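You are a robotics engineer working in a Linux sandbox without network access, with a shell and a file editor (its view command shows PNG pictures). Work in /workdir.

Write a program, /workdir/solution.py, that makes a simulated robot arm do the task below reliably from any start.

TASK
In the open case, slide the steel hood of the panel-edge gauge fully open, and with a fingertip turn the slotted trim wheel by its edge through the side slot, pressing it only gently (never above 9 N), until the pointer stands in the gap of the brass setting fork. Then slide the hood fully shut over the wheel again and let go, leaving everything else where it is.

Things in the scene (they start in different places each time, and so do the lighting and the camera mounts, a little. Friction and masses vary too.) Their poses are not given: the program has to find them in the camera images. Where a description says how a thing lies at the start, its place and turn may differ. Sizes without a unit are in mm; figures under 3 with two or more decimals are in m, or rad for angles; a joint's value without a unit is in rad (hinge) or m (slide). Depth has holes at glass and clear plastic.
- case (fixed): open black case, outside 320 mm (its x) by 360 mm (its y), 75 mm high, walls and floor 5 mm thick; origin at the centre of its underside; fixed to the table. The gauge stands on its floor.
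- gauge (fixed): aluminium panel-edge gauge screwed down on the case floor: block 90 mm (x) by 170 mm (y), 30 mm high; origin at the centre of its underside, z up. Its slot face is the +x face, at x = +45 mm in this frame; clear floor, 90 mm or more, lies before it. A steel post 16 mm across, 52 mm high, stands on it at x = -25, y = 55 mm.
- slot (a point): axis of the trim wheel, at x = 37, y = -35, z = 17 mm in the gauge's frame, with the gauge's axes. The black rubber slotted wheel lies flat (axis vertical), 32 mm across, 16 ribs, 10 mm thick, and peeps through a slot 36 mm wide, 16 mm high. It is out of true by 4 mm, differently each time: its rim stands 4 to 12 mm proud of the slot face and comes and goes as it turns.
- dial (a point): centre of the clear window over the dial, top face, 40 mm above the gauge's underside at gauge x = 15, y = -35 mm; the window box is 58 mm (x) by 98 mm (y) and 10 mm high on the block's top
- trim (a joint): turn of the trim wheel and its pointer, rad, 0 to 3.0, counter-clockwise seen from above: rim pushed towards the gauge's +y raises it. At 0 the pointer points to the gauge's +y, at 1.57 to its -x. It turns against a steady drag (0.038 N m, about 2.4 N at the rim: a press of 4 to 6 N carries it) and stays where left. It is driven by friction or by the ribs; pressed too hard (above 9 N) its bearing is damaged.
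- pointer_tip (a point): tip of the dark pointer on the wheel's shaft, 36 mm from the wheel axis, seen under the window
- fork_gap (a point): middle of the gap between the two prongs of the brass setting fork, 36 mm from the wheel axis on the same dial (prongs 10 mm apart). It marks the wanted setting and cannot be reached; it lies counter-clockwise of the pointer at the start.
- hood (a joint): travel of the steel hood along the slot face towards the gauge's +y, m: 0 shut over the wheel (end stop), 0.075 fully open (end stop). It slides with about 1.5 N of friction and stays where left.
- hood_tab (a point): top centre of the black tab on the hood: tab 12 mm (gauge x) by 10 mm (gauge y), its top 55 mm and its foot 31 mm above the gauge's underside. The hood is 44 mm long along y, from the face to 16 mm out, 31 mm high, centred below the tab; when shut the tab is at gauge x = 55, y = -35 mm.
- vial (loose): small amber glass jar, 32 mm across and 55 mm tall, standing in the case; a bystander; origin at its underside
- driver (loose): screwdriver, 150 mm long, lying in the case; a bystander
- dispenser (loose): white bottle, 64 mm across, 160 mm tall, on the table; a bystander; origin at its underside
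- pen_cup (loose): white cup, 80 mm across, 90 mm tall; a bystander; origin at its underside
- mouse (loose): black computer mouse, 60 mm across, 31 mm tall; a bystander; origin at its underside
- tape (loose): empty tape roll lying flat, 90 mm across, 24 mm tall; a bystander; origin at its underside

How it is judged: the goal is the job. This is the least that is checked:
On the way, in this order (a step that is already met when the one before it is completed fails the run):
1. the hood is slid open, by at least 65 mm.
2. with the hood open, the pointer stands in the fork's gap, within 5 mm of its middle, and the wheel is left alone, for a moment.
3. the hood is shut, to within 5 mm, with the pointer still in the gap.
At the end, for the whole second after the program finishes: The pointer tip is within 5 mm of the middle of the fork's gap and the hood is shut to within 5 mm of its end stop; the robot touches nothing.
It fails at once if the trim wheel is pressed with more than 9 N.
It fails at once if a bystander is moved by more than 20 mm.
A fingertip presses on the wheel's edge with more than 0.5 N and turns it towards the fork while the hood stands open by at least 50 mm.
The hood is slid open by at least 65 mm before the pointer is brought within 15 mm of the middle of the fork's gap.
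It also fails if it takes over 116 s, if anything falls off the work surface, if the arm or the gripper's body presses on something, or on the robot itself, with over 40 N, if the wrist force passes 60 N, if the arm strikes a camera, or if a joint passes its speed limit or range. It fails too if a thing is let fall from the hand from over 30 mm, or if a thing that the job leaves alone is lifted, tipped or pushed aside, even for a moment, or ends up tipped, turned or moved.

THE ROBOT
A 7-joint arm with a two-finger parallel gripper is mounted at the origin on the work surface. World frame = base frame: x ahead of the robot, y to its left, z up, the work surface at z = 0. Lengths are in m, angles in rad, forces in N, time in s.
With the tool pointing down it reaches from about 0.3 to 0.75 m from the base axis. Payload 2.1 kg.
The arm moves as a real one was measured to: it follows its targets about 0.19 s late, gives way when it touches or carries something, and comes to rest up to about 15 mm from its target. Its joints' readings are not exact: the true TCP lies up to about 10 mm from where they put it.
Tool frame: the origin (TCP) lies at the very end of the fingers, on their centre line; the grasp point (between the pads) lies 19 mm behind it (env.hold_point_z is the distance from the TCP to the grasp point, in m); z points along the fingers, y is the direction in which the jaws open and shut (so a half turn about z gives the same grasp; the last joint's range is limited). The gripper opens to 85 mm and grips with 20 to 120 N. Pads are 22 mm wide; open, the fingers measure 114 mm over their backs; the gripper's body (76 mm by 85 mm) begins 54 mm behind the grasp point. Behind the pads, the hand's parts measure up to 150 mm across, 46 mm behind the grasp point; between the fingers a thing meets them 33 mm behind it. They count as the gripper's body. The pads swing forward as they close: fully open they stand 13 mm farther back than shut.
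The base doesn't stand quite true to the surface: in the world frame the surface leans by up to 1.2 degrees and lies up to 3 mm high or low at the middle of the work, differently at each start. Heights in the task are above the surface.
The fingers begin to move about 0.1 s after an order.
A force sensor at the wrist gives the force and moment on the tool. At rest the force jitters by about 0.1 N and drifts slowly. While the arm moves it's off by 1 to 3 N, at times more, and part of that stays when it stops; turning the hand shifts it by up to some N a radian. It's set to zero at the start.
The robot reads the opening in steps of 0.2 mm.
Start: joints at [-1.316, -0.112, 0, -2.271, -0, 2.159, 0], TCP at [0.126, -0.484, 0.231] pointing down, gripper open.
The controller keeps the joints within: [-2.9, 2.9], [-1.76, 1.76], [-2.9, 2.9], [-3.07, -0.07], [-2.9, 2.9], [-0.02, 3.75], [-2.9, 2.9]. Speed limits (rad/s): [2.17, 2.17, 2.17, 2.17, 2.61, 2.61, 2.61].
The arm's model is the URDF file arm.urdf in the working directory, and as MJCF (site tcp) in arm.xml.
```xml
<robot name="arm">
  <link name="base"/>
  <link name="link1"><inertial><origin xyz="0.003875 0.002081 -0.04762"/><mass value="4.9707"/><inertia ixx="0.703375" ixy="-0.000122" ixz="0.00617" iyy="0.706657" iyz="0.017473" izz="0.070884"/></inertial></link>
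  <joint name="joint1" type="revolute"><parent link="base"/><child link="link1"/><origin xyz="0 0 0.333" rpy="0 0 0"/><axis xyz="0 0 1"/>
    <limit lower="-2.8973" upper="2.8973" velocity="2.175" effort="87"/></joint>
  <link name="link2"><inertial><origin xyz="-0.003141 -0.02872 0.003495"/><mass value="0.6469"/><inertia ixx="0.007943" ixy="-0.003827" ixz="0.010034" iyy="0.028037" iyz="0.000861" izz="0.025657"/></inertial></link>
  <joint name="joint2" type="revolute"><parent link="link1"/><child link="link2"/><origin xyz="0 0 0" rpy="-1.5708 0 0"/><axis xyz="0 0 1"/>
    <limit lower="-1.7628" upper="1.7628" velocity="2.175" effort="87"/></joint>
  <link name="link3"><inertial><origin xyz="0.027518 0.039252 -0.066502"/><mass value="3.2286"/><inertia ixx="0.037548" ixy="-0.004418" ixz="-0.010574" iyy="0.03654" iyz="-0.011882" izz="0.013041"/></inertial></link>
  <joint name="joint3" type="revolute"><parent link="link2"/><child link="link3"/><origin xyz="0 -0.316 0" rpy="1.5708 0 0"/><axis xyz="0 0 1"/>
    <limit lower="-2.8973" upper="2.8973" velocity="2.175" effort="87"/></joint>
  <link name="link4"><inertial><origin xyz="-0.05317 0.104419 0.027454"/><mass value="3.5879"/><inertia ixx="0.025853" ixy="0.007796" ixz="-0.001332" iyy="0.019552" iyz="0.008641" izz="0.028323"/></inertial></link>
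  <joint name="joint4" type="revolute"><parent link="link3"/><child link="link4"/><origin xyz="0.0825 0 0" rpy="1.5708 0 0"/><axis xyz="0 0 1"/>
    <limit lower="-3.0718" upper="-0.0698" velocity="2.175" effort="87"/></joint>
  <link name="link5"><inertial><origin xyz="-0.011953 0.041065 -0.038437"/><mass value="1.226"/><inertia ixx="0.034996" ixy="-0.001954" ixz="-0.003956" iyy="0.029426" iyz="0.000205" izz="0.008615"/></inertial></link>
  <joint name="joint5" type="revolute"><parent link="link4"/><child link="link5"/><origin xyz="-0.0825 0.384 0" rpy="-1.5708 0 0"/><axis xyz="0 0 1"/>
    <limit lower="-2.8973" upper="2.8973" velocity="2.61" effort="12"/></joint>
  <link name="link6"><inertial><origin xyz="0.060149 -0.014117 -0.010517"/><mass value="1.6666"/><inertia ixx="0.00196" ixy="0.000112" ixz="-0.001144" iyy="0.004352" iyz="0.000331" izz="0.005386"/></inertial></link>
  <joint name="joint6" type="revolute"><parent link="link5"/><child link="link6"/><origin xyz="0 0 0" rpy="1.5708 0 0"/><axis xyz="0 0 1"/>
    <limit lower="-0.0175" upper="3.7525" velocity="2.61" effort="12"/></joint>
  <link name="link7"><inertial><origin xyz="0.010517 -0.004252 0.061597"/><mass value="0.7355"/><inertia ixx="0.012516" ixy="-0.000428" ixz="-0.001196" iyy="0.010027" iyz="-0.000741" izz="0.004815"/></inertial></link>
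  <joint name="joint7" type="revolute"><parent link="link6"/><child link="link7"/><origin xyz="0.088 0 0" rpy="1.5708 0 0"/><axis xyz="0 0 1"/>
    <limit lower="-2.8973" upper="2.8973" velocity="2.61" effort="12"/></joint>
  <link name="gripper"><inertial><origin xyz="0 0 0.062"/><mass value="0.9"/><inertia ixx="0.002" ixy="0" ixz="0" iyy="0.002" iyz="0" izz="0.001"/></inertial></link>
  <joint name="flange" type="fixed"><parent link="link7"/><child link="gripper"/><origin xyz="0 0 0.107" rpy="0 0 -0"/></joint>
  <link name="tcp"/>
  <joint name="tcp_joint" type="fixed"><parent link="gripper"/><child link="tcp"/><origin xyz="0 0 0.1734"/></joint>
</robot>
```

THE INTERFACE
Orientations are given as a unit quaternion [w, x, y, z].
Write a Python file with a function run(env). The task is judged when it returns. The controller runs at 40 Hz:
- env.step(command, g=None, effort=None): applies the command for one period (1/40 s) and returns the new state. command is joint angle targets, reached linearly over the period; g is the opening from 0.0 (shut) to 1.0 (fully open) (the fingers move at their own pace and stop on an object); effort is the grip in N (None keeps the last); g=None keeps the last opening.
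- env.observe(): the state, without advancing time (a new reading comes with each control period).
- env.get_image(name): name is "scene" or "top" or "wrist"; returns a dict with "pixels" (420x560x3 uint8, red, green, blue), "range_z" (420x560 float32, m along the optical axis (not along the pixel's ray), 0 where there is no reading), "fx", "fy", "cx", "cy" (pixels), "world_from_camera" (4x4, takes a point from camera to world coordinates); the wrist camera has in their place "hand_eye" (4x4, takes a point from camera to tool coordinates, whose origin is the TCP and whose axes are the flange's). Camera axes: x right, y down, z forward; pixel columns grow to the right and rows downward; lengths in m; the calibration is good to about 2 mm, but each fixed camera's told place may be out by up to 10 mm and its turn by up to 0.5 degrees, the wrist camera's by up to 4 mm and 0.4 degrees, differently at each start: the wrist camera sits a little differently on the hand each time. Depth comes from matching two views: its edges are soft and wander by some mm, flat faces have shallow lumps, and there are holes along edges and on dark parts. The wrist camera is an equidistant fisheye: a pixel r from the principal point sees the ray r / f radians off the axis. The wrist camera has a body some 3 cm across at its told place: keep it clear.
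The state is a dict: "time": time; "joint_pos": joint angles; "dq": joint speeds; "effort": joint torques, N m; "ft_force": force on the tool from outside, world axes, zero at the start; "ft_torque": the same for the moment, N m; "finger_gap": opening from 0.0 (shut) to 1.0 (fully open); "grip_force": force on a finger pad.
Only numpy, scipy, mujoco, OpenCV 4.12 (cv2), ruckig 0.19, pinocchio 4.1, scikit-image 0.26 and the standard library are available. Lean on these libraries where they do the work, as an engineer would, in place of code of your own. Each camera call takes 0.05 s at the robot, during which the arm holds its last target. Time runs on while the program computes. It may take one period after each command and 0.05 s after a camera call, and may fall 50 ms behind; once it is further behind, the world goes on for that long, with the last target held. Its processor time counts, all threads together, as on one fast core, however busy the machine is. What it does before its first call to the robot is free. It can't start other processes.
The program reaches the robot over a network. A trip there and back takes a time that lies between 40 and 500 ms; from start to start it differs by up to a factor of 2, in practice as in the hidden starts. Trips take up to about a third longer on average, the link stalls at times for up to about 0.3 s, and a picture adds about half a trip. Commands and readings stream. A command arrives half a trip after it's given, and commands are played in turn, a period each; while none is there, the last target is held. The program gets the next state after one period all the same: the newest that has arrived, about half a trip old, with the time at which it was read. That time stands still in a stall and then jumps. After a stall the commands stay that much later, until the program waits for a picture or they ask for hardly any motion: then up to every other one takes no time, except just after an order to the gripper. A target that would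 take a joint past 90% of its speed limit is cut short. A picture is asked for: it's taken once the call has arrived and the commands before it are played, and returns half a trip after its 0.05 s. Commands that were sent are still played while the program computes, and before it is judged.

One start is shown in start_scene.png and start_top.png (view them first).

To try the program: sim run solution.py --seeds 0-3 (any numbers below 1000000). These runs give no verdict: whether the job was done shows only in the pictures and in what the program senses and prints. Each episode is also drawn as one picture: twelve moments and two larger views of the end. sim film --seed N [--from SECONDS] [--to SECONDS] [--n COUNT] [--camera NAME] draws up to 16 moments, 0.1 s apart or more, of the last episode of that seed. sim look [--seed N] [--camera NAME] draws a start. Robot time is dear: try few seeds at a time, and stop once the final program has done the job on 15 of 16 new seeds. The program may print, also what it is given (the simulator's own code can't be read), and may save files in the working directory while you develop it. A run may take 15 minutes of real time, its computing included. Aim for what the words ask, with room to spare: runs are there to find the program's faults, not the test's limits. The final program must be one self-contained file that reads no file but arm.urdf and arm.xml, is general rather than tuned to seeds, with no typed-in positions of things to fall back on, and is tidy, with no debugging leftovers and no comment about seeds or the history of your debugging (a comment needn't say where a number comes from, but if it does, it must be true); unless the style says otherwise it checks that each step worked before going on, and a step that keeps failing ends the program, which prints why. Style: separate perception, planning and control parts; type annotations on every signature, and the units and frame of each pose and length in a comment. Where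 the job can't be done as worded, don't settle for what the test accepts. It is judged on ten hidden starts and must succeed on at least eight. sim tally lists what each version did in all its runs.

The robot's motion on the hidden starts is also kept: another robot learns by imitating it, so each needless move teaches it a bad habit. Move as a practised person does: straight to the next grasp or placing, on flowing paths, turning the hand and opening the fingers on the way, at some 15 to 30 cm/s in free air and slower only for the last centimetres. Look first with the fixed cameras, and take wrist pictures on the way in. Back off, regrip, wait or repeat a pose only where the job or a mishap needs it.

View /workdir/start_scene.png

View /workdir/start_top.png

```bash
cd /workdir; ls -la; cat arm.xml; sim --help; nproc
```

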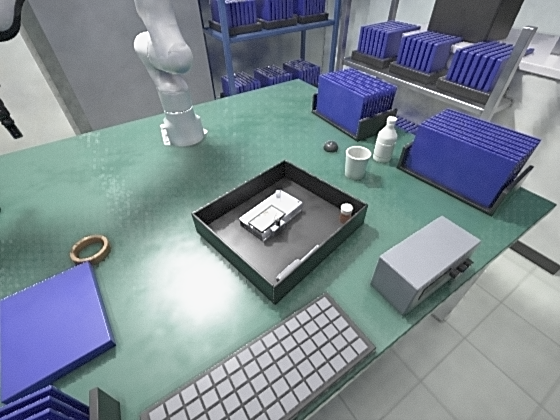

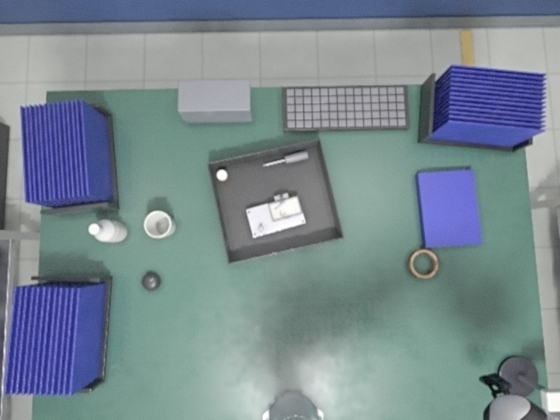

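```text
total 692
drwxr-xr-x  3 agent agent   4096 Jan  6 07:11 .
drwxr-xr-x 23 root  root    4096 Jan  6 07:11 ..
-rw-r--r--  1 agent agent   3563 Jan  1  1970 arm.urdf
-rw-r--r--  1 agent agent   2533 Jan  1  1970 arm.xml
drwxr-xr-x  2 agent agent   4096 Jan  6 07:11 pics
-rw-r--r--  1 agent agent 388650 Jan  1  1970 start_scene.png
-rw-r--r--  1 agent agent 295245 Jan  1  1970 start_top.png
<mujoco model="arm">
  <compiler angle="radian" eulerseq="XYZ"/>
  <worldbody>
    <body name="link1" pos="0 0 0.333" euler="0 0 0">
      <joint name="joint1" axis="0 0 1" range="-2.8973 2.8973" armature="0.186"/>
      <inertial pos="0.003875 0.002081 -0.04762" mass="4.9707" fullinertia="0.703375 0.706657 0.070884 -0.000122 0.00617 0.017473"/>
      <body name="link2" pos="0 0 0" euler="-1.5708 0 0">
        <joint name="joint2" axis="0 0 1" range="-1.7628 1.7628" armature="0.12"/>
        <inertial pos="-0.003141 -0.02872 0.003495" mass="0.6469" fullinertia="0.007943 0.028037 0.025657 -0.003827 0.010034 0.000861"/>
        <body name="link3" pos="0 -0.316 0" euler="1.5708 0 0">
          <joint name="joint3" axis="0 0 1" range="-2.8973 2.8973" armature="0.113"/>
          <inertial pos="0.027518 0.039252 -0.066502" mass="3.2286" fullinertia="0.037548 0.03654 0.013041 -0.004418 -0.010574 -0.011882"/>
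          <body name="link4" pos="0.0825 0 0" euler="1.5708 0 0">
            <joint name="joint4" axis="0 0 1" range="-3.0718 -0.0698" armature="0.0824"/>
            <inertial pos="-0.05317 0.104419 0.027454" mass="3.5879" fullinertia="0.025853 0.019552 0.028323 0.007796 -0.001332 0.008641"/>
            <body name="link5" pos="-0.0825 0.384 0" euler="-1.5708 0 0">
              <joint name="joint5" axis="0 0 1" range="-2.8973 2.8973" armature="0.0737"/>
              <inertial pos="-0.011953 0.041065 -0.038437" mass="1.226" fullinertia="0.034996 0.029426 0.008615 -0.001954 -0.003956 0.000205"/>
              <body name="link6" pos="0 0 0" euler="1.5708 0 0">
                <joint name="joint6" axis="0 0 1" range="-0.0175 3.7525" armature="0.0347"/>
                <inertial pos="0.060149 -0.014117 -0.010517" mass="1.6666" fullinertia="0.00196 0.004352 0.005386 0.000112 -0.001144 0.000331"/>
                <body name="link7" pos="0.088 0 0" euler="1.5708 0 0">
                  <joint name="joint7" axis="0 0 1" range="-2.8973 2.8973" armature="0.0344"/>
                  <inertial pos="0.010517 -0.004252 0.061597" mass="0.7355" fullinertia="0.012516 0.010027 0.004815 -0.000428 -0.001196 -0.000741"/>
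                  <body name="gripper" pos="0 0 0.107" euler="0 0 -0">
                    <inertial pos="0 0 0.062" mass="0.9" diaginertia="0.002 0.002 0.001"/>
                    <site name="tcp" pos="0 0 0.1734"/>
                  </body>
                </body>
              </body>
            </body>
          </body>
        </body>
      </body>
    </body>
  </worldbody>
</mujoco>usage: sim [-h] {run,look,film,tally} ...

positional arguments:
  {run,look,film,tally}

options:
  -h, --help            show this help message and exit
4
```

```bash
cd /workdir; for c in run look film tally; do sim $c --help; done; ls pics; python -c "import sys;print(sys.version)"; python -c "import matplotlib; print(matplotlib.__version__)"
```

```text
usage: sim run [-h] [--seeds SEEDS] [--film] program

positional arguments:
  program

options:
  -h, --help     show this help message and exit
  --seeds SEEDS
  --film
usage: sim look [-h] [--seed SEED] [--camera CAMERA]

options:
  -h, --help       show this help message and exit
  --seed SEED
  --camera CAMERA
usage: sim film [-h] [--seed SEED] [--from START] [--to STOP] [--n N]
                [--camera CAMERA]

options:
  -h, --help       show this help message and exit
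  --seed SEED
  --from START
  --to STOP
  --n N
  --camera CAMERA
usage: sim tally [-h] [program]

positional arguments:
  program

options:
  -h, --help  show this help message and exit
3.13.15 (main, Aug  5 2026, 12:25:43) [GCC 15.3.0]
Traceback (most recent call last):
  File "<string>", line 1, in <module>
    import matplotlib; print(matplotlib.__version__)
    ^^^^^^^^^^^^^^^^^
ModuleNotFoundError: No module named 'matplotlib'
```

```bash
cd /workdir; mkdir -p dev data; cat > dev/probe0.py <<'E'
import pickle, time, os, glob
def run(env):
    s=env.observe()
    print(s, [a for a in dir(env) if not a.startswith('_')])
    d={}
    for n in ("top","scene","wrist"):
        d[n]=env.get_image(n); print(n, env.observe()['time'])
    d['s']=s
    k=len(glob.glob('/workdir/data/p0_*'))
    pickle.dump(d,open('/workdir/data/p0_%s.pkl'%(str(int(abs(d['top']['world_from_camera'][0,3])*1e6))),'wb'))
    for n in d:
        if n!='s': print(n,{a:b for a,b in d[n].items() if a not in('pixels','range_z')})
E
time sim run dev/probe0.py --seeds 0-5 | head -150; ls data pics
```

```text
seed 0: ran (2.5 s)
  peaks (forces smoothed over 0.04 s; joint_speed as a share of its limit): {'wrist_N': 0.1, 'joint_speed': 0.0}
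  printed:
    {'time': 0.0, 'joint_pos': array([-1.31600654e+00, -1.09871708e-01,  2.01561665e-05, -2.27041044e+00,
            2.70005216e-08,  2.15916340e+00,  1.22551716e-05]), 'dq': array([-5.72947295e-04, -2.53609462e-04, -1.94748528e-04, -2.00164007e-04,
            1.76266386e-04,  2.01972982e-04, -4.35983060e-07]), 'effort': array([ -0.11541821, -26.11829677,  -0.16113155,  22.60331157,
             0.57973534,   2.49118663,   0.08469139]), 'ft_force': array([0., 0., 0.]), 'ft_torque': array([-0.00423751, -0.00274098, -0.00637389]), 'grip_force': 0.0, 'finger_gap': 1.0004683840749413} ['MotionError', 'get_image', 'hold_point_z', 'observe', 'step']
    top 0.2667
    scene 0.7
    wrist 1.0583
    top {'fx': 372.1212139299781, 'fy': 372.1212139299781, 'cx': 277.48628786035357, 'cy': 209.81279654219668, 'world_from_camera': array([[-0.01017591, -0.9917485 ,  0.12779419,  0.50291383],
           [-0.99990337,  0.01130244,  0.00809314,  0.01356563],
           [-0.00947074, -0.12769948, -0.99176769,  1.20149202],
           [ 0.        ,  0.        ,  0.        ,  1.        ]])}
    scene {'fx': 287.1105103896762, 'fy': 287.1105103896762, 'cx': 279.59542890066757, 'cy': 207.76418057371257, 'world_from_camera': array([[ 0.53671724,  0.60588957, -0.58722435,  1.10786669],
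           [ 0.84365802, -0.37442401,  0.38476981, -0.27420532],
           [ 0.01325712, -0.70192912, -0.71212342,  0.64112349],
           [ 0.        ,  0.        ,  0.        ,  1.        ]])}
    wrist {'fx': 325.19226210127806, 'fy': 325.19226210127806, 'cx': 286.8891985523713, 'cy': 210.35421823745392, 'hand_eye': array([[-8.29546595e-04,  9.54227564e-01,  2.99080371e-01,
            -7.71822423e-02],
           [-9.99999647e-01, -8.31376786e-04, -1.21116797e-04,
             9.14705323e-03],
           [ 1.33075492e-04, -2.99080366e-01,  9.54227917e-01,
            -1.44082331e-01],
           [ 0.00000000e+00,  0.00000000e+00,  0.00000000e+00,
             1.00000000e+00]])}
seed 1: ran (2.6 s)
  peaks (forces smoothed over 0.04 s; joint_speed as a share of its limit): {'wrist_N': 0.05, 'joint_speed': 0.0}
  printed:
    {'time': 0.0, 'joint_pos': array([-1.31599877e+00, -1.09877872e-01,  1.42814189e-06, -2.27041680e+00,
            2.20724310e-06,  2.15917981e+00, -3.24248605e-06]), 'dq': array([-6.10886386e-04, -3.98851151e-04,  6.83466245e-04,  5.39392100e-04,
            3.53901524e-04, -7.60782009e-04,  5.26546495e-05]), 'effort': array([  0.39635504, -26.25793359,   0.41224942,  22.59178591,
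             0.62533089,   2.49194759,   0.08212814]), 'ft_force': array([0., 0., 0.]), 'ft_torque': array([ 0.00628982, -0.01439081,  0.00425767]), 'grip_force': 0.0, 'finger_gap': 1.0004683840749413} ['MotionError', 'get_image', 'hold_point_z', 'observe', 'step']
    top 0.3
    scene 0.7167
    wrist 1.1333
    top {'fx': 372.1212139299781, 'fy': 372.1212139299781, 'cx': 277.48628786035357, 'cy': 209.81279654219668, 'world_from_camera': array([[-0.01995958, -0.9924409 ,  0.12108955,  0.50022386],
           [-0.99978988,  0.02037806,  0.0022184 ,  0.04035909],
           [-0.0046692 , -0.12101983, -0.99263911,  1.2191568 ],
           [ 0.        ,  0.        ,  0.        ,  1.        ]])}
    scene {'fx': 287.1105103896762, 'fy': 287.1105103896762, 'cx': 279.59542890066757, 'cy': 207.76418057371257, 'world_from_camera': array([[ 0.56712377,  0.55597619, -0.60766858,  1.12201996],
           [ 0.82363178, -0.38385512,  0.41747567, -0.2866427 ],
           [-0.00115016, -0.73725553, -0.67561302,  0.59211147],
           [ 0.        ,  0.        ,  0.        ,  1.        ]])}
    wrist {'fx': 325.19226210127806, 'fy': 325.19226210127806, 'cx': 286.8891985523713, 'cy': 210.35421823745392, 'hand_eye': array([[-8.29546595e-04,  9.54227564e-01,  2.99080371e-01,
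            -7.71819400e-02],
           [-9.99999647e-01, -8.31376786e-04, -1.21116797e-04,
             9.14092551e-03],
           [ 1.33075492e-04, -2.99080366e-01,  9.54227917e-01,
            -1.44088509e-01],
           [ 0.00000000e+00,  0.00000000e+00,  0.00000000e+00,
             1.00000000e+00]])}
seed 2: ran (2.24 s)
  peaks (forces smoothed over 0.04 s; joint_speed as a share of its limit): {'wrist_N': 0.05, 'joint_speed': 0.0}
  printed:
    {'time': 0.0, 'joint_pos': array([-1.31598829e+00, -1.09860738e-01,  3.24263639e-05, -2.27041094e+00,
           -6.32509813e-06,  2.15919112e+00,  2.10198490e-06]), 'dq': array([ 0.00048857,  0.00021791,  0.00069909, -0.00039596,  0.00034347,
            0.00015861, -0.00014782]), 'effort': array([ -0.23739506, -26.07157182,  -0.34430841,  22.61696725,
             0.59313093,   2.49852122,   0.03122636]), 'ft_force': array([0., 0., 0.]), 'ft_torque': array([ 0.00158407,  0.00826419, -0.00450099]), 'grip_force': 0.0, 'finger_gap': 1.0004683840749413} ['MotionError', 'get_image', 'hold_point_z', 'observe', 'step']
    top 0.2667
    scene 0.5583
    wrist 0.8583
    top {'fx': 372.1212139299781, 'fy': 372.1212139299781, 'cx': 277.48628786035357, 'cy': 209.81279654219668, 'world_from_camera': array([[ 0.01378997, -0.99032146,  0.13810593,  0.49066848],
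           [-0.99983326, -0.01531035, -0.00995252,  0.03705283],
           [ 0.01197064, -0.13794566, -0.99036746,  1.22562988],
           [ 0.        ,  0.        ,  0.        ,  1.        ]])}
    scene {'fx': 287.1105103896762, 'fy': 287.1105103896762, 'cx': 279.59542890066757, 'cy': 207.76418057371257, 'world_from_camera': array([[ 5.21714797e-01,  6.07787191e-01, -5.98672198e-01,
             1.12346841e+00],
           [ 8.53119921e-01, -3.71464849e-01,  3.66333545e-01,
            -2.66303965e-01],
           [ 2.67158966e-04, -7.01860809e-01, -7.12314069e-01,
             6.20799664e-01],
           [ 0.00000000e+00,  0.00000000e+00,  0.00000000e+00,
             1.00000000e+00]])}
    wrist {'fx': 325.19226210127806, 'fy': 325.19226210127806, 'cx': 286.8891985523713, 'cy': 210.35421823745392, 'hand_eye': array([[-8.29546595e-04,  9.54227564e-01,  2.99080371e-01,
            -7.71779941e-02],
           [-9.99999647e-01, -8.31376786e-04, -1.21116797e-04,
             9.13746620e-03],
           [ 1.33075492e-04, -2.99080366e-01,  9.54227917e-01,
            -1.44094044e-01],
           [ 0.00000000e+00,  0.00000000e+00,  0.00000000e+00,
             1.00000000e+00]])}
seed 3: ran (2.27 s)
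  peaks (forces smoothed over 0.04 s; joint_speed as a share of its limit): {'wrist_N': 0.08, 'joint_speed': 0.0}
  printed:
    {'time': 0.0, 'joint_pos': array([-1.31600079e+00, -1.09888552e-01,  7.41621399e-05, -2.27041496e+00,
            1.27822617e-05,  2.15917668e+00,  4.54505891e-06]), 'dq': array([ 0.00012178,  0.0006813 , -0.00013002,  0.00013942,  0.00058112,
            0.00067107, -0.00054177]), 'effort': array([ -0.54089488, -26.34333828,  -0.7098114 ,  22.4610356 ,
             0.58406918,   2.50260974,   0.09637212]), 'ft_force': array([0., 0., 0.]), 'ft_torque': array([-0.00418615, -0.0058195 , -0.00889903]), 'grip_force': 0.0, 'finger_gap': 1.0004683840749413} ['MotionError', 'get_image', 'hold_point_z', 'observe', 'step']
    top 0.2417
    scene 0.525
    wrist 0.8667
    top {'fx': 372.1212139299781, 'fy': 372.1212139299781, 'cx': 277.48628786035357, 'cy': 209.81279654219668, 'world_from_camera': array([[ 0.02361999, -0.99219728,  0.12241996,  0.48324878],
           [-0.99966305, -0.02212229,  0.01357908,  0.03047   ],
           [-0.01076492, -0.12269945, -0.99238549,  1.2214371 ],
           [ 0.        ,  0.        ,  0.        ,  1.        ]])}
    scene {'fx': 287.1105103896762, 'fy': 287.1105103896762, 'cx': 279.59542890066757, 'cy': 207.76418057371257, 'world_from_camera': array([[ 0.5320917 ,  0.61628933, -0.58057375,  1.11372736],
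           [ 0.846629  , -0.37926693,  0.37333087, -0.27581976],
           [ 0.00988741, -0.69017683, -0.7235732 ,  0.63078941],
           [ 0.        ,  0.        ,  0.        ,  1.        ]])}
    wrist {'fx': 325.19226210127806, 'fy': 325.19226210127806, 'cx': 286.8891985523713, 'cy': 210.35421823745392, 'hand_eye': array([[-8.29546595e-04,  9.54227564e-01,  2.99080371e-01,
            -7.71790896e-02],
           [-9.99999647e-01, -8.31376786e-04, -1.21116797e-04,
             9.14457199e-03],
           [ 1.33075492e-04, -2.99080366e-01,  9.54227917e-01,
            -1.44086510e-01],
           [ 0.00000000e+00,  0.00000000e+00,  0.00000000e+00,
             1.00000000e+00]])}
seed 4: ran (2.38 s)
  peaks (forces smoothed over 0.04 s; joint_speed as a share of its limit): {'wrist_N': 0.04, 'joint_speed': 0.0}
  printed:
    {'time': 0.0, 'joint_pos': array([-1.31599671e+00, -1.09886071e-01,  4.27699648e-06, -2.27040622e+00,
            3.85403638e-06,  2.15917327e+00, -1.25595655e-05]), 'dq': array([-2.25489849e-04, -3.87547279e-04, -5.77124140e-04, -3.42185910e-05,
            2.28525780e-04,  2.19221400e-04,  6.09599491e-06]), 'effort': array([ 3.03743417e-01, -2.64342760e+01,  2.32202476e-01,  2.25103747e+01,
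            5.68140710e-01,  2.53486824e+00,  1.68852769e-02]), 'ft_force': array([0., 0., 0.]), 'ft_torque': array([ 0.01652921, -0.01187197,  0.01775048]), 'grip_force': 0.0, 'finger_gap': 1.0004683840749413} ['MotionError', 'get_image', 'hold_point_z', 'observe', 'step']
    top 0.2667
    scene 0.6833
    wrist 1.0
    top {'fx': 372.1212139299781, 'fy': 372.1212139299781, 'cx': 277.48628786035357, 'cy': 209.81279654219668, 'world_from_camera': array([[ 0.00913141, -0.99173221,  0.12799937,  0.49627333],
           [-0.99989449, -0.0076096 ,  0.01237321,  0.02964893],
           [-0.01129688, -0.12809885, -0.99169706,  1.22323884],
           [ 0.        ,  0.        ,  0.        ,  1.        ]])}
    scene {'fx': 287.1105103896762, 'fy': 287.1105103896762, 'cx': 279.59542890066757, 'cy': 207.76418057371257, 'world_from_camera': array([[ 0.52351226,  0.57501012, -0.6287275 ,  1.13071716],
           [ 0.85180959, -0.36954766,  0.37128823, -0.24611811],
           [-0.01885029, -0.72993005, -0.68326187,  0.62669246],
           [ 0.        ,  0.        ,  0.        ,  1.        ]])}
    wrist {'fx': 325.19226210127806, 'fy': 325.19226210127806, 'cx': 286.8891985523713, 'cy': 210.35421823745392, 'hand_eye': array([[-8.29546595e-04,  9.54227564e-01,  2.99080371e-01,
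            -7.71841118e-02],
           [-9.99999647e-01, -8.31376786e-04, -1.21116797e-04,
             9.13927230e-03],
           [ 1.33075492e-04, -2.99080366e-01,  9.54227917e-01,
            -1.44088924e-01],
           [ 0.00000000e+00,  0.00000000e+00,  0.00000000e+00,
             1.00000000e+00]])}
seed 5: ran (2.53 s)
  peaks (forces smoothed over 0.04 s; joint_speed as a share of its limit): {'wrist_N': 0.08, 'joint_speed': 0.0}
  printed:
    {'time': 0.0, 'joint_pos': array([-1.31599483e+00, -1.09859531e-01,  1.66036345e-05, -2.27042245e+00,
            5.19550099e-06,  2.15917141e+00, -1.49604813e-05]), 'dq': array([-0.00024993, -0.00140639,  0.00066418, -0.00036841,  0.00053755,
           -0.00032887, -0.0004807 ]), 'effort': array([ -0.12482857, -26.01948442,  -0.20867864,  22.58474844,
             0.56229967,   2.49473636,   0.10549561]), 'ft_force': array([0., 0., 0.]), 'ft_torque': array([-0.00139691,  0.00373908,  0.00599379]), 'grip_force': 0.0, 'finger_gap': 1.0004683840749413} ['MotionError', 'get_image', 'hold_point_z', 'observe', 'step']
    top 0.4083
    scene 0.7917
    wrist 1.125
    top {'fx': 372.1212139299781, 'fy': 372.1212139299781, 'cx': 277.48628786035357, 'cy': 209.81279654219668, 'world_from_camera': array([[-1.88173017e-02, -9.92089025e-01,  1.24117990e-01,
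             4.92520779e-01],
           [-9.99822931e-01,  1.86871602e-02, -2.21275912e-03,
             2.88195136e-02],
           [-1.24158725e-04, -1.24137651e-01, -9.92264999e-01,
             1.20656439e+00],
data:
p0_483248.pkl
p0_490668.pkl
p0_492520.pkl
p0_496273.pkl
p0_500223.pkl
p0_502913.pkl

pics:

real	0m9.421s
user	0m0.025s
sys	0m0.008s
```

```bash
cd /workdir; cat > dev/v0.py <<'E'
import pickle,glob,cv2,numpy as np
rows=[]
for f in sorted(glob.glob('data/p0_*')):
    d=pickle.load(open(f,'rb'))
    t=d['top']; a=t['pixels'][110:300,170:390]; z=t['range_z']
    v,u=np.mgrid[:420,:560]
    P=np.stack([(u-t['cx'])/t['fx']*z,(v-t['cy'])/t['fy']*z,z],-1)@t['world_from_camera'][:3,:3].T+t['world_from_camera'][:3,3]
    h=cv2.applyColorMap(np.clip((P[...,2]+.02)/.11*255,0,255).astype(np.uint8),cv2.COLORMAP_JET); h[z==0]=0
    s=d['scene']['pixels'][130:320,170:390]
    rows.append(np.vstack([a[...,::-1],h[110:300,170:390],s[...,::-1]]))
im=np.hstack(rows[:3]);cv2.imwrite('a.png',cv2.resize(im,None,fx=2.4,fy=2.4,interpolation=cv2.INTER_CUBIC))
im=np.hstack(rows[3:]);cv2.imwrite('b.png',cv2.resize(im,None,fx=2.4,fy=2.4,interpolation=cv2.INTER_CUBIC))
cv2.imwrite('c.png',cv2.resize(d['wrist']['pixels'][...,::-1],None,fx=2,fy=2))
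E
python dev/v0.py
```

View /workdir/a.png

View /workdir/b.png

View /workdir/c.png

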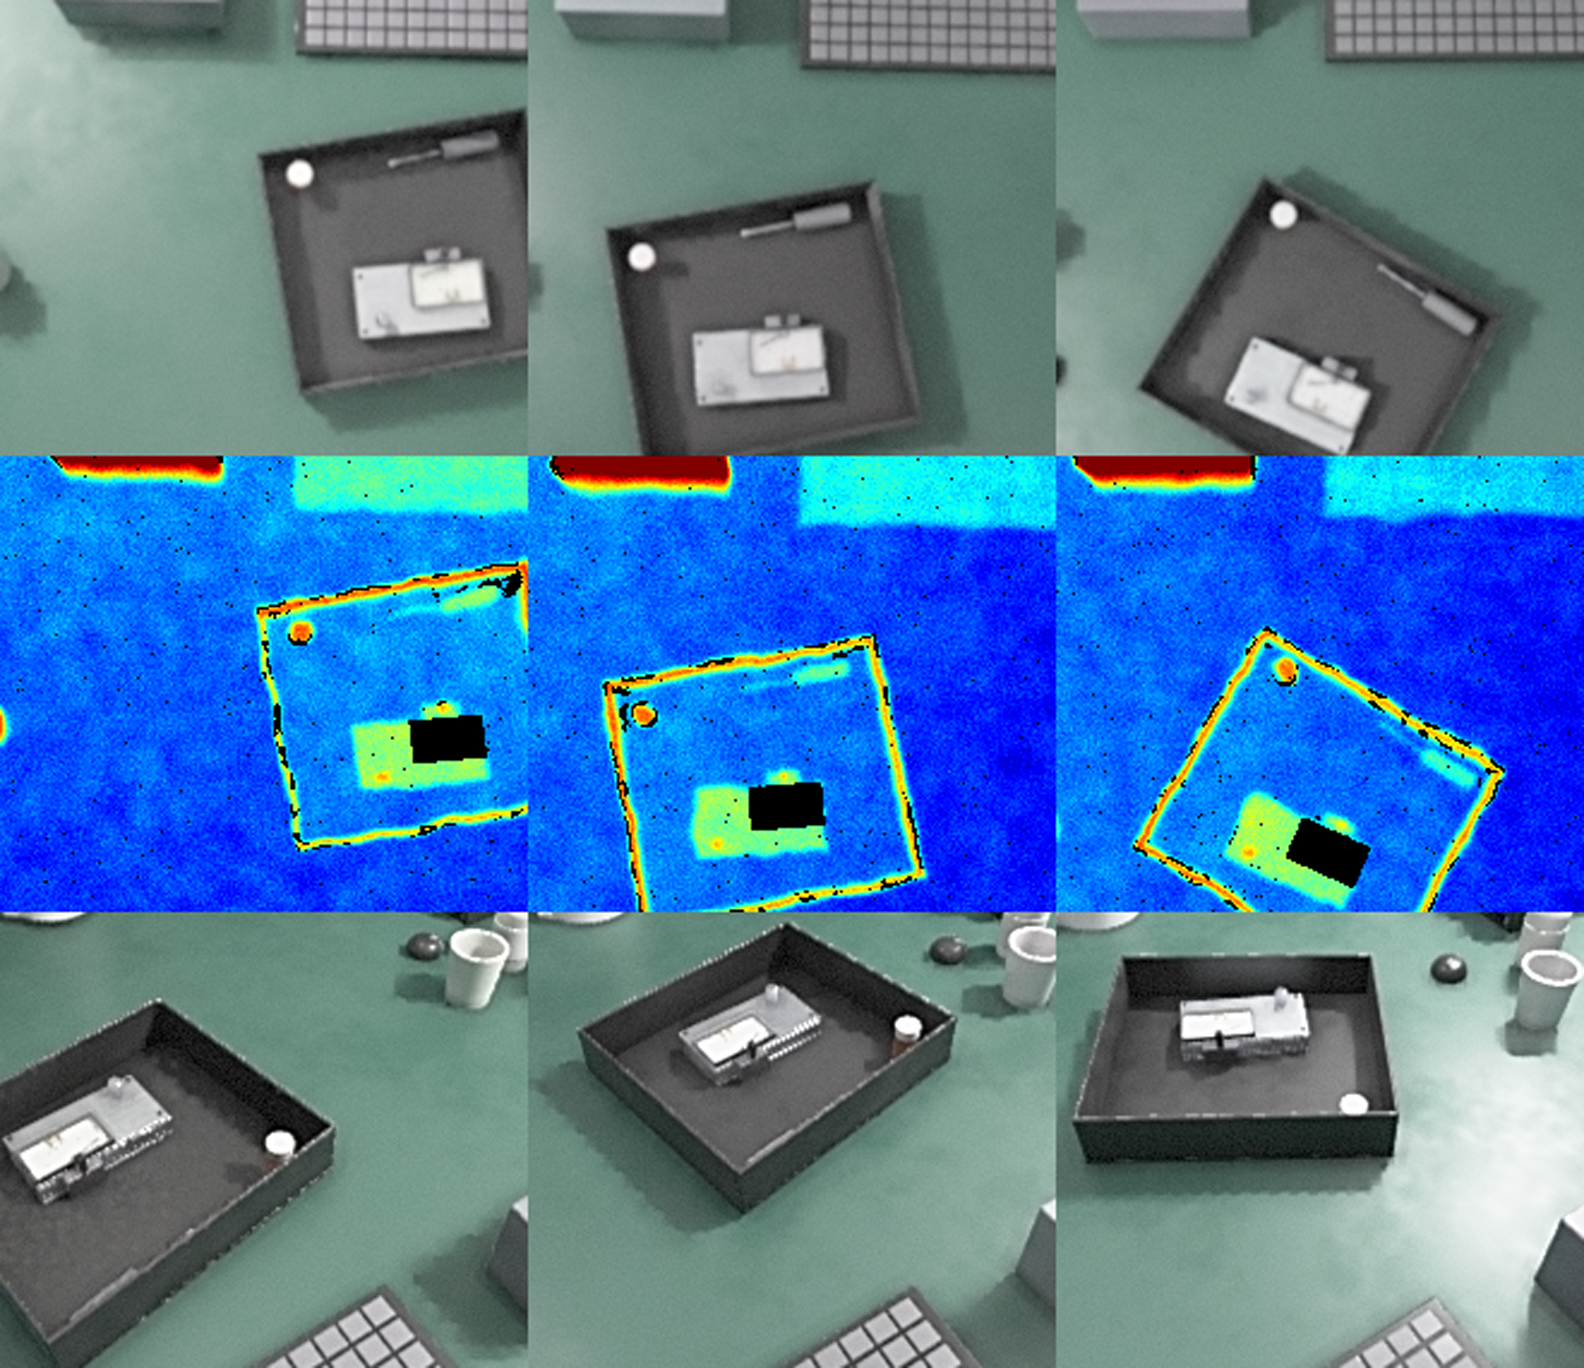

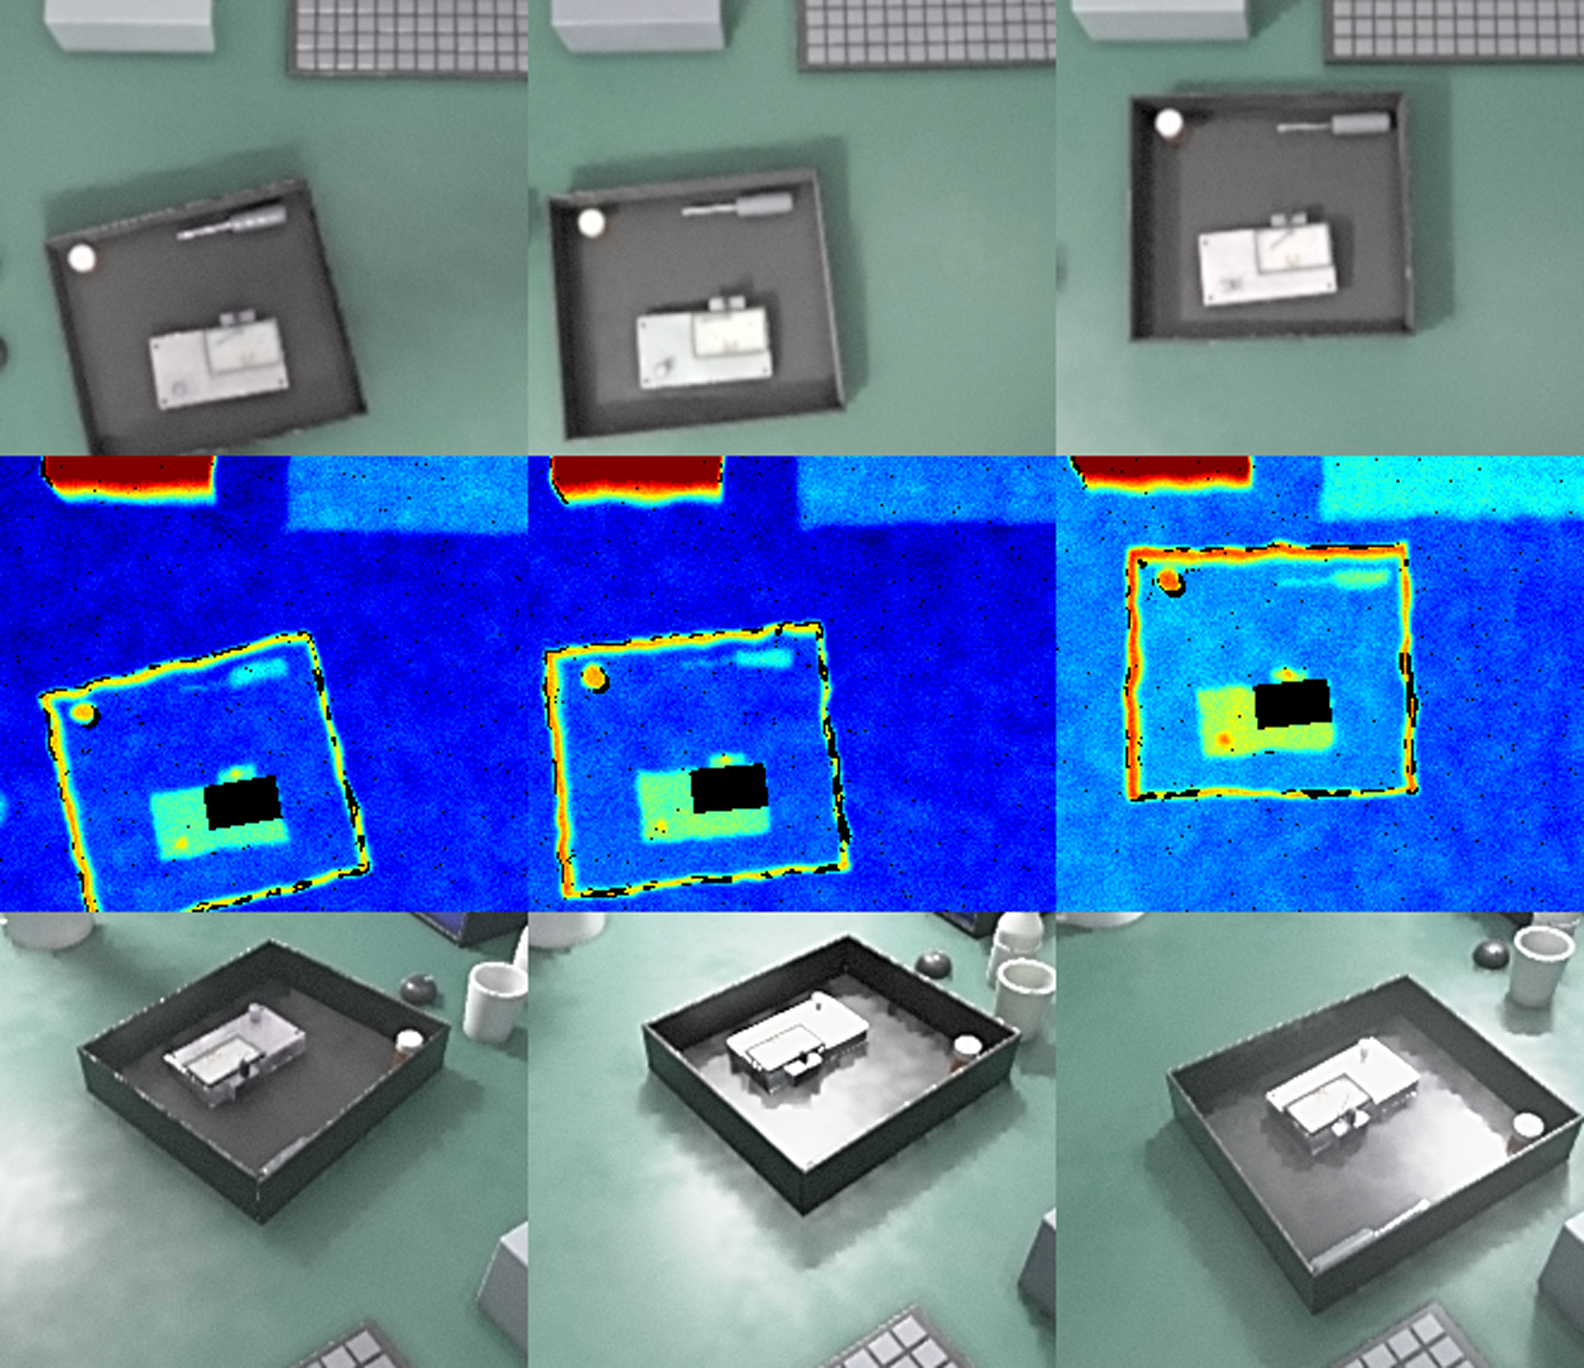

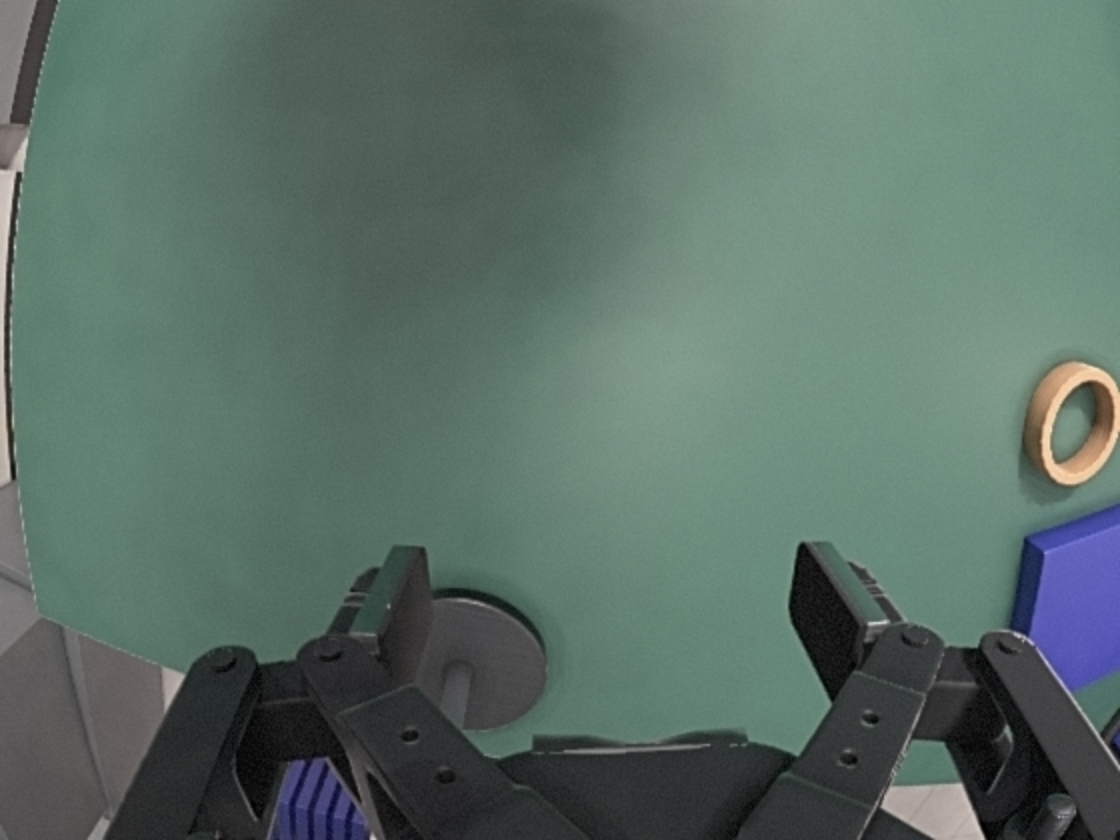

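```bash
cd /workdir; cat > dev/base.py <<'E'
import numpy as np, cv2, mujoco, pickle, time
from scipy.spatial.transform import Rotation as Rot
DT=0.025
class Kin:
    def __init__(s):
        s.m=mujoco.MjModel.from_xml_path('/workdir/arm.xml'); s.d=mujoco.MjData(s.m)
    def fk(s,q):
        s.d.qpos[:]=q; mujoco.mj_kinematics(s.m,s.d)
        T=np.eye(4);T[:3,:3]=s.d.site_xmat[0].reshape(3,3);T[:3,3]=s.d.site_xpos[0];return T
    def jac(s,q):
        s.fk(q); mujoco.mj_comPos(s.m,s.d); J=np.zeros((6,7)); mujoco.mj_jacSite(s.m,s.d,J[:3],J[3:],0); return J
    def ik(s,T,q):
        q=q.copy()
        for i in range(20):
            C=s.fk(q); e=np.r_[T[:3,3]-C[:3,3],Rot.from_matrix(T[:3,:3]@C[:3,:3].T).as_rotvec()]
            if i and np.abs(e).max()<1e-5:break
            J=s.jac(q); P=J.T@np.linalg.inv(J@J.T+1e-6*np.eye(6)); n=np.zeros(7); n[2]=-q[2]*(i==0)*.2
            q+=P@e+n-P@(J@n)
        return q
    def grav(s,q):
        s.d.qpos[:]=q;s.d.qvel[:]=0;mujoco.mj_forward(s.m,s.d);return s.d.qfrc_bias.copy()
def find_gauge(t):
    z=t['range_z'];v,u=np.mgrid[:420,:560];W=t['world_from_camera']
    D=np.stack([(u-t['cx'])/t['fx'],(v-t['cy'])/t['fy'],np.ones_like(z)],-1)@W[:3,:3].T
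    P=D*z[...,None]+W[:3,3]
    ok=(z>0)&(abs(P[...,2])<.03)&(np.hypot(P[...,0],P[...,1])<.8)
    Q=P[ok][::7];A=np.c_[Q[:,:2],np.ones(len(Q))];k=np.ones(len(Q),bool)
    for th in(.015,.008,.005,.004):
        c=np.linalg.lstsq(A[k],Q[k,2],rcond=None)[0];k=abs(A@c-Q[:,2])<th
    H=P[...,2]-P[...,:2]@c[:2]-c[2]
    n=np.r_[-c[:2],1]
    def on(h): return W[:3,3]+D*((c[2]+h-n@W[:3,3])/(D@n))[...,None]
    X=on(.042)
    hole=cv2.morphologyEx((z==0).astype(np.uint8),cv2.MORPH_OPEN,np.ones((5,5)))
    N,L=cv2.connectedComponents(hole);best=None
    for i in range(1,N):
        p=X[L==i][:,:2]
        (cx,cy),(w,h),a=cv2.minAreaRect((p*1000).astype(np.float32))
        if w>h:w,h,a=h,w,a+90
        if abs(w-58)>15 or abs(h-98)>15:continue
        for yaw in np.radians([a,a+180]):
            R=Rot.from_euler('z',yaw).as_matrix()[:2,:2];o=p.mean(0)-R@[.015,-.035]
            g=(P[...,:2]-o)@R
            m=(abs(g[...,0])<.04)&(abs(g[...,1])<.08)&(z>0)
            sc=np.mean(abs(H[m]-.035)<.012)
            if best is None or sc>best[0]:best=(sc,o,yaw,w,h)
    sc,o,yaw,w,h=best
    G=np.eye(4);G[:3,:3]=Rot.from_euler('z',yaw).as_matrix();G[:3,3]=[*o,o@c[:2]+c[2]+.005]
    return G,best,c
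class Bot:
    def __init__(s,env):
        s.env=env;s.k=Kin();s.s=env.observe();s.q=s.s['joint_pos'].copy();s.T=s.k.fk(s.q);s.log=[];s.ims=[];s.tag='';s.g=1.
    def send(s,T,g=None):
        if g is not None:s.g=g
        s.T=T;s.q=s.k.ik(T,s.q);s.s=s.env.step(s.q,g=g);s.log.append(dict(s.s,cmd=s.q.copy(),tag=s.tag,g=s.g))
    def move(s,T,dur,g=None,lin=False):
        A=s.T.copy();rv=Rot.from_matrix(T[:3,:3]@A[:3,:3].T).as_rotvec();n=int(dur/DT)
        for i in range(1,n+1):
            x=i/n;x=x if lin else x**3*(10-15*x+6*x*x)
            C=np.eye(4);C[:3,:3]=Rot.from_rotvec(rv*x).as_matrix()@A[:3,:3];C[:3,3]=A[:3,3]+(T[:3,3]-A[:3,3])*x
            s.send(C,g)
    def hold(s,d,g=None):
        for i in range(int(d/DT)):s.send(s.T,g)
    def pic(s):
        im=s.env.get_image('wrist');s.s=s.env.observe();s.ims.append(dict(im,state=s.s,tag=s.tag));return s.ims[-1]
def down(G,x,y,z):
    T=np.diag([1.,-1,-1,1]);T[:3,3]=np.array([x,y,z])/1000;return G@T
E
cat > dev/probe1.py <<'E'
exec(open('/workdir/dev/base.py').read())
def run(env):
    b=Bot(env);top=env.get_image('top');G,best,c=find_gauge(top);print(best,c)
    b.tag='open';b.pic()
    b.tag='go';b.move(down(G,55,-50,190),2.8,g=0.);b.hold(.5);b.pic()
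    b.tag='dn';b.move(down(G,55,-50,120),.8);b.hold(.5);b.pic()
    b.move(down(G,55,-50,80),.8);b.hold(.5);b.pic()
    b.tag='y';b.move(down(G,55,20,80),1.);b.hold(.7);b.pic()
    b.move(down(G,55,-50,80),1.);b.hold(.7)
    b.tag='slowx';b.move(down(G,75,-50,80),2.,lin=True);b.hold(.7);b.move(down(G,55,-50,80),2.,lin=True);b.hold(.7)
    b.tag='slowy';b.move(down(G,55,-30,80),2.,lin=True);b.hold(.7);b.move(down(G,55,-50,80),2.,lin=True);b.hold(.7)
    b.tag='low';b.move(down(G,95,-35,80),.7);b.move(down(G,95,-35,25),1);b.hold(.7);b.pic()
    pickle.dump(dict(log=b.log,ims=b.ims,G=G,top=top),open('/workdir/data/p1_%d.pkl'%int(top['world_from_camera'][0,3]*1e6),'wb'))
E
python - <<'E'
exec(open('dev/base.py').read())
import glob
for f in sorted(glob.glob('data/p0_*')):
    t=time.time();G,b,c=find_gauge(pickle.load(open(f,'rb'))['top']);print(b,c,time.time()-t)
E
sim run dev/probe1.py --seeds 0-2; ls pics
```

```text
(np.float64(0.974587039390089), array([ 0.55858324, -0.17016047]), np.float64(0.11353920422124228), 56.786136627197266, 96.8175277709961) [ 0.02045955  0.00020844 -0.00778997] 0.05119156837463379
(np.float64(0.9858247422680413), array([0.49189963, 0.05782923]), np.float64(0.09582610369220494), 57.224159240722656, 97.44822692871094) [ 0.00875561  0.01523835 -0.00348428] 0.0321042537689209
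(np.float64(0.977859778597786), array([0.43712919, 0.05113832]), np.float64(5.844298090589237), 57.24067687988281, 96.36796569824219) [0.00043907 0.01756214 0.00125004] 0.02888178825378418
(np.float64(0.9778645833333334), array([0.48755648, 0.09726917]), np.float64(0.17283798961316565), 56.8927001953125, 96.83811950683594) [-0.01269135 -0.00312723  0.0023313 ] 0.02851080894470215
(np.float64(0.9896640826873385), array([0.50676589, 0.15565977]), np.float64(0.06615183540718624), 56.999691009521484, 98.03697204589844) [-0.01681385  0.00737562  0.00617946] 0.029346227645874023
(np.float64(0.9722921914357683), array([0.62465661, 0.08532852]), np.float64(0.09638712354296534), 57.13677978515625, 97.0926742553711) [0.00016525 0.01323507 0.00531478] 0.029682159423828125
seed 0: ran (26.44 s)
  peaks (forces smoothed over 0.04 s; joint_speed as a share of its limit): {'wrist_N': 1.81, 'joint_speed': 0.45}
  printed:
    (np.float64(0.9722921914357683), array([0.62465661, 0.08532852]), np.float64(0.09638712354296534), 57.13677978515625, 97.0926742553711) [0.00016525 0.01323507 0.00531478]
seed 1: ran (26.72 s)
  peaks (forces smoothed over 0.04 s; joint_speed as a share of its limit): {'wrist_N': 1.04, 'joint_speed': 0.52}
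  printed:
    (np.float64(0.9896640826873385), array([0.50676589, 0.15565977]), np.float64(0.06615183540718624), 56.999691009521484, 98.03697204589844) [-0.01681385  0.00737562  0.00617946]
seed 2: ran (25.8 s)
  peaks (forces smoothed over 0.04 s; joint_speed as a share of its limit): {'wrist_N': 1.03, 'joint_speed': 0.44}
  printed:
    (np.float64(0.9858247422680413), array([0.49189963, 0.05782923]), np.float64(0.09582610369220494), 57.224159240722656, 97.44822692871094) [ 0.00875561  0.01523835 -0.00348428]
seed 0 drawn, picture: /workdir/pics/film_9_0.png
seed 1 drawn, picture: /workdir/pics/film_9_1.png
seed 2 drawn, picture: /workdir/pics/film_9_2.png
3 run
film_9_0.png
film_9_1.png
film_9_2.png
```

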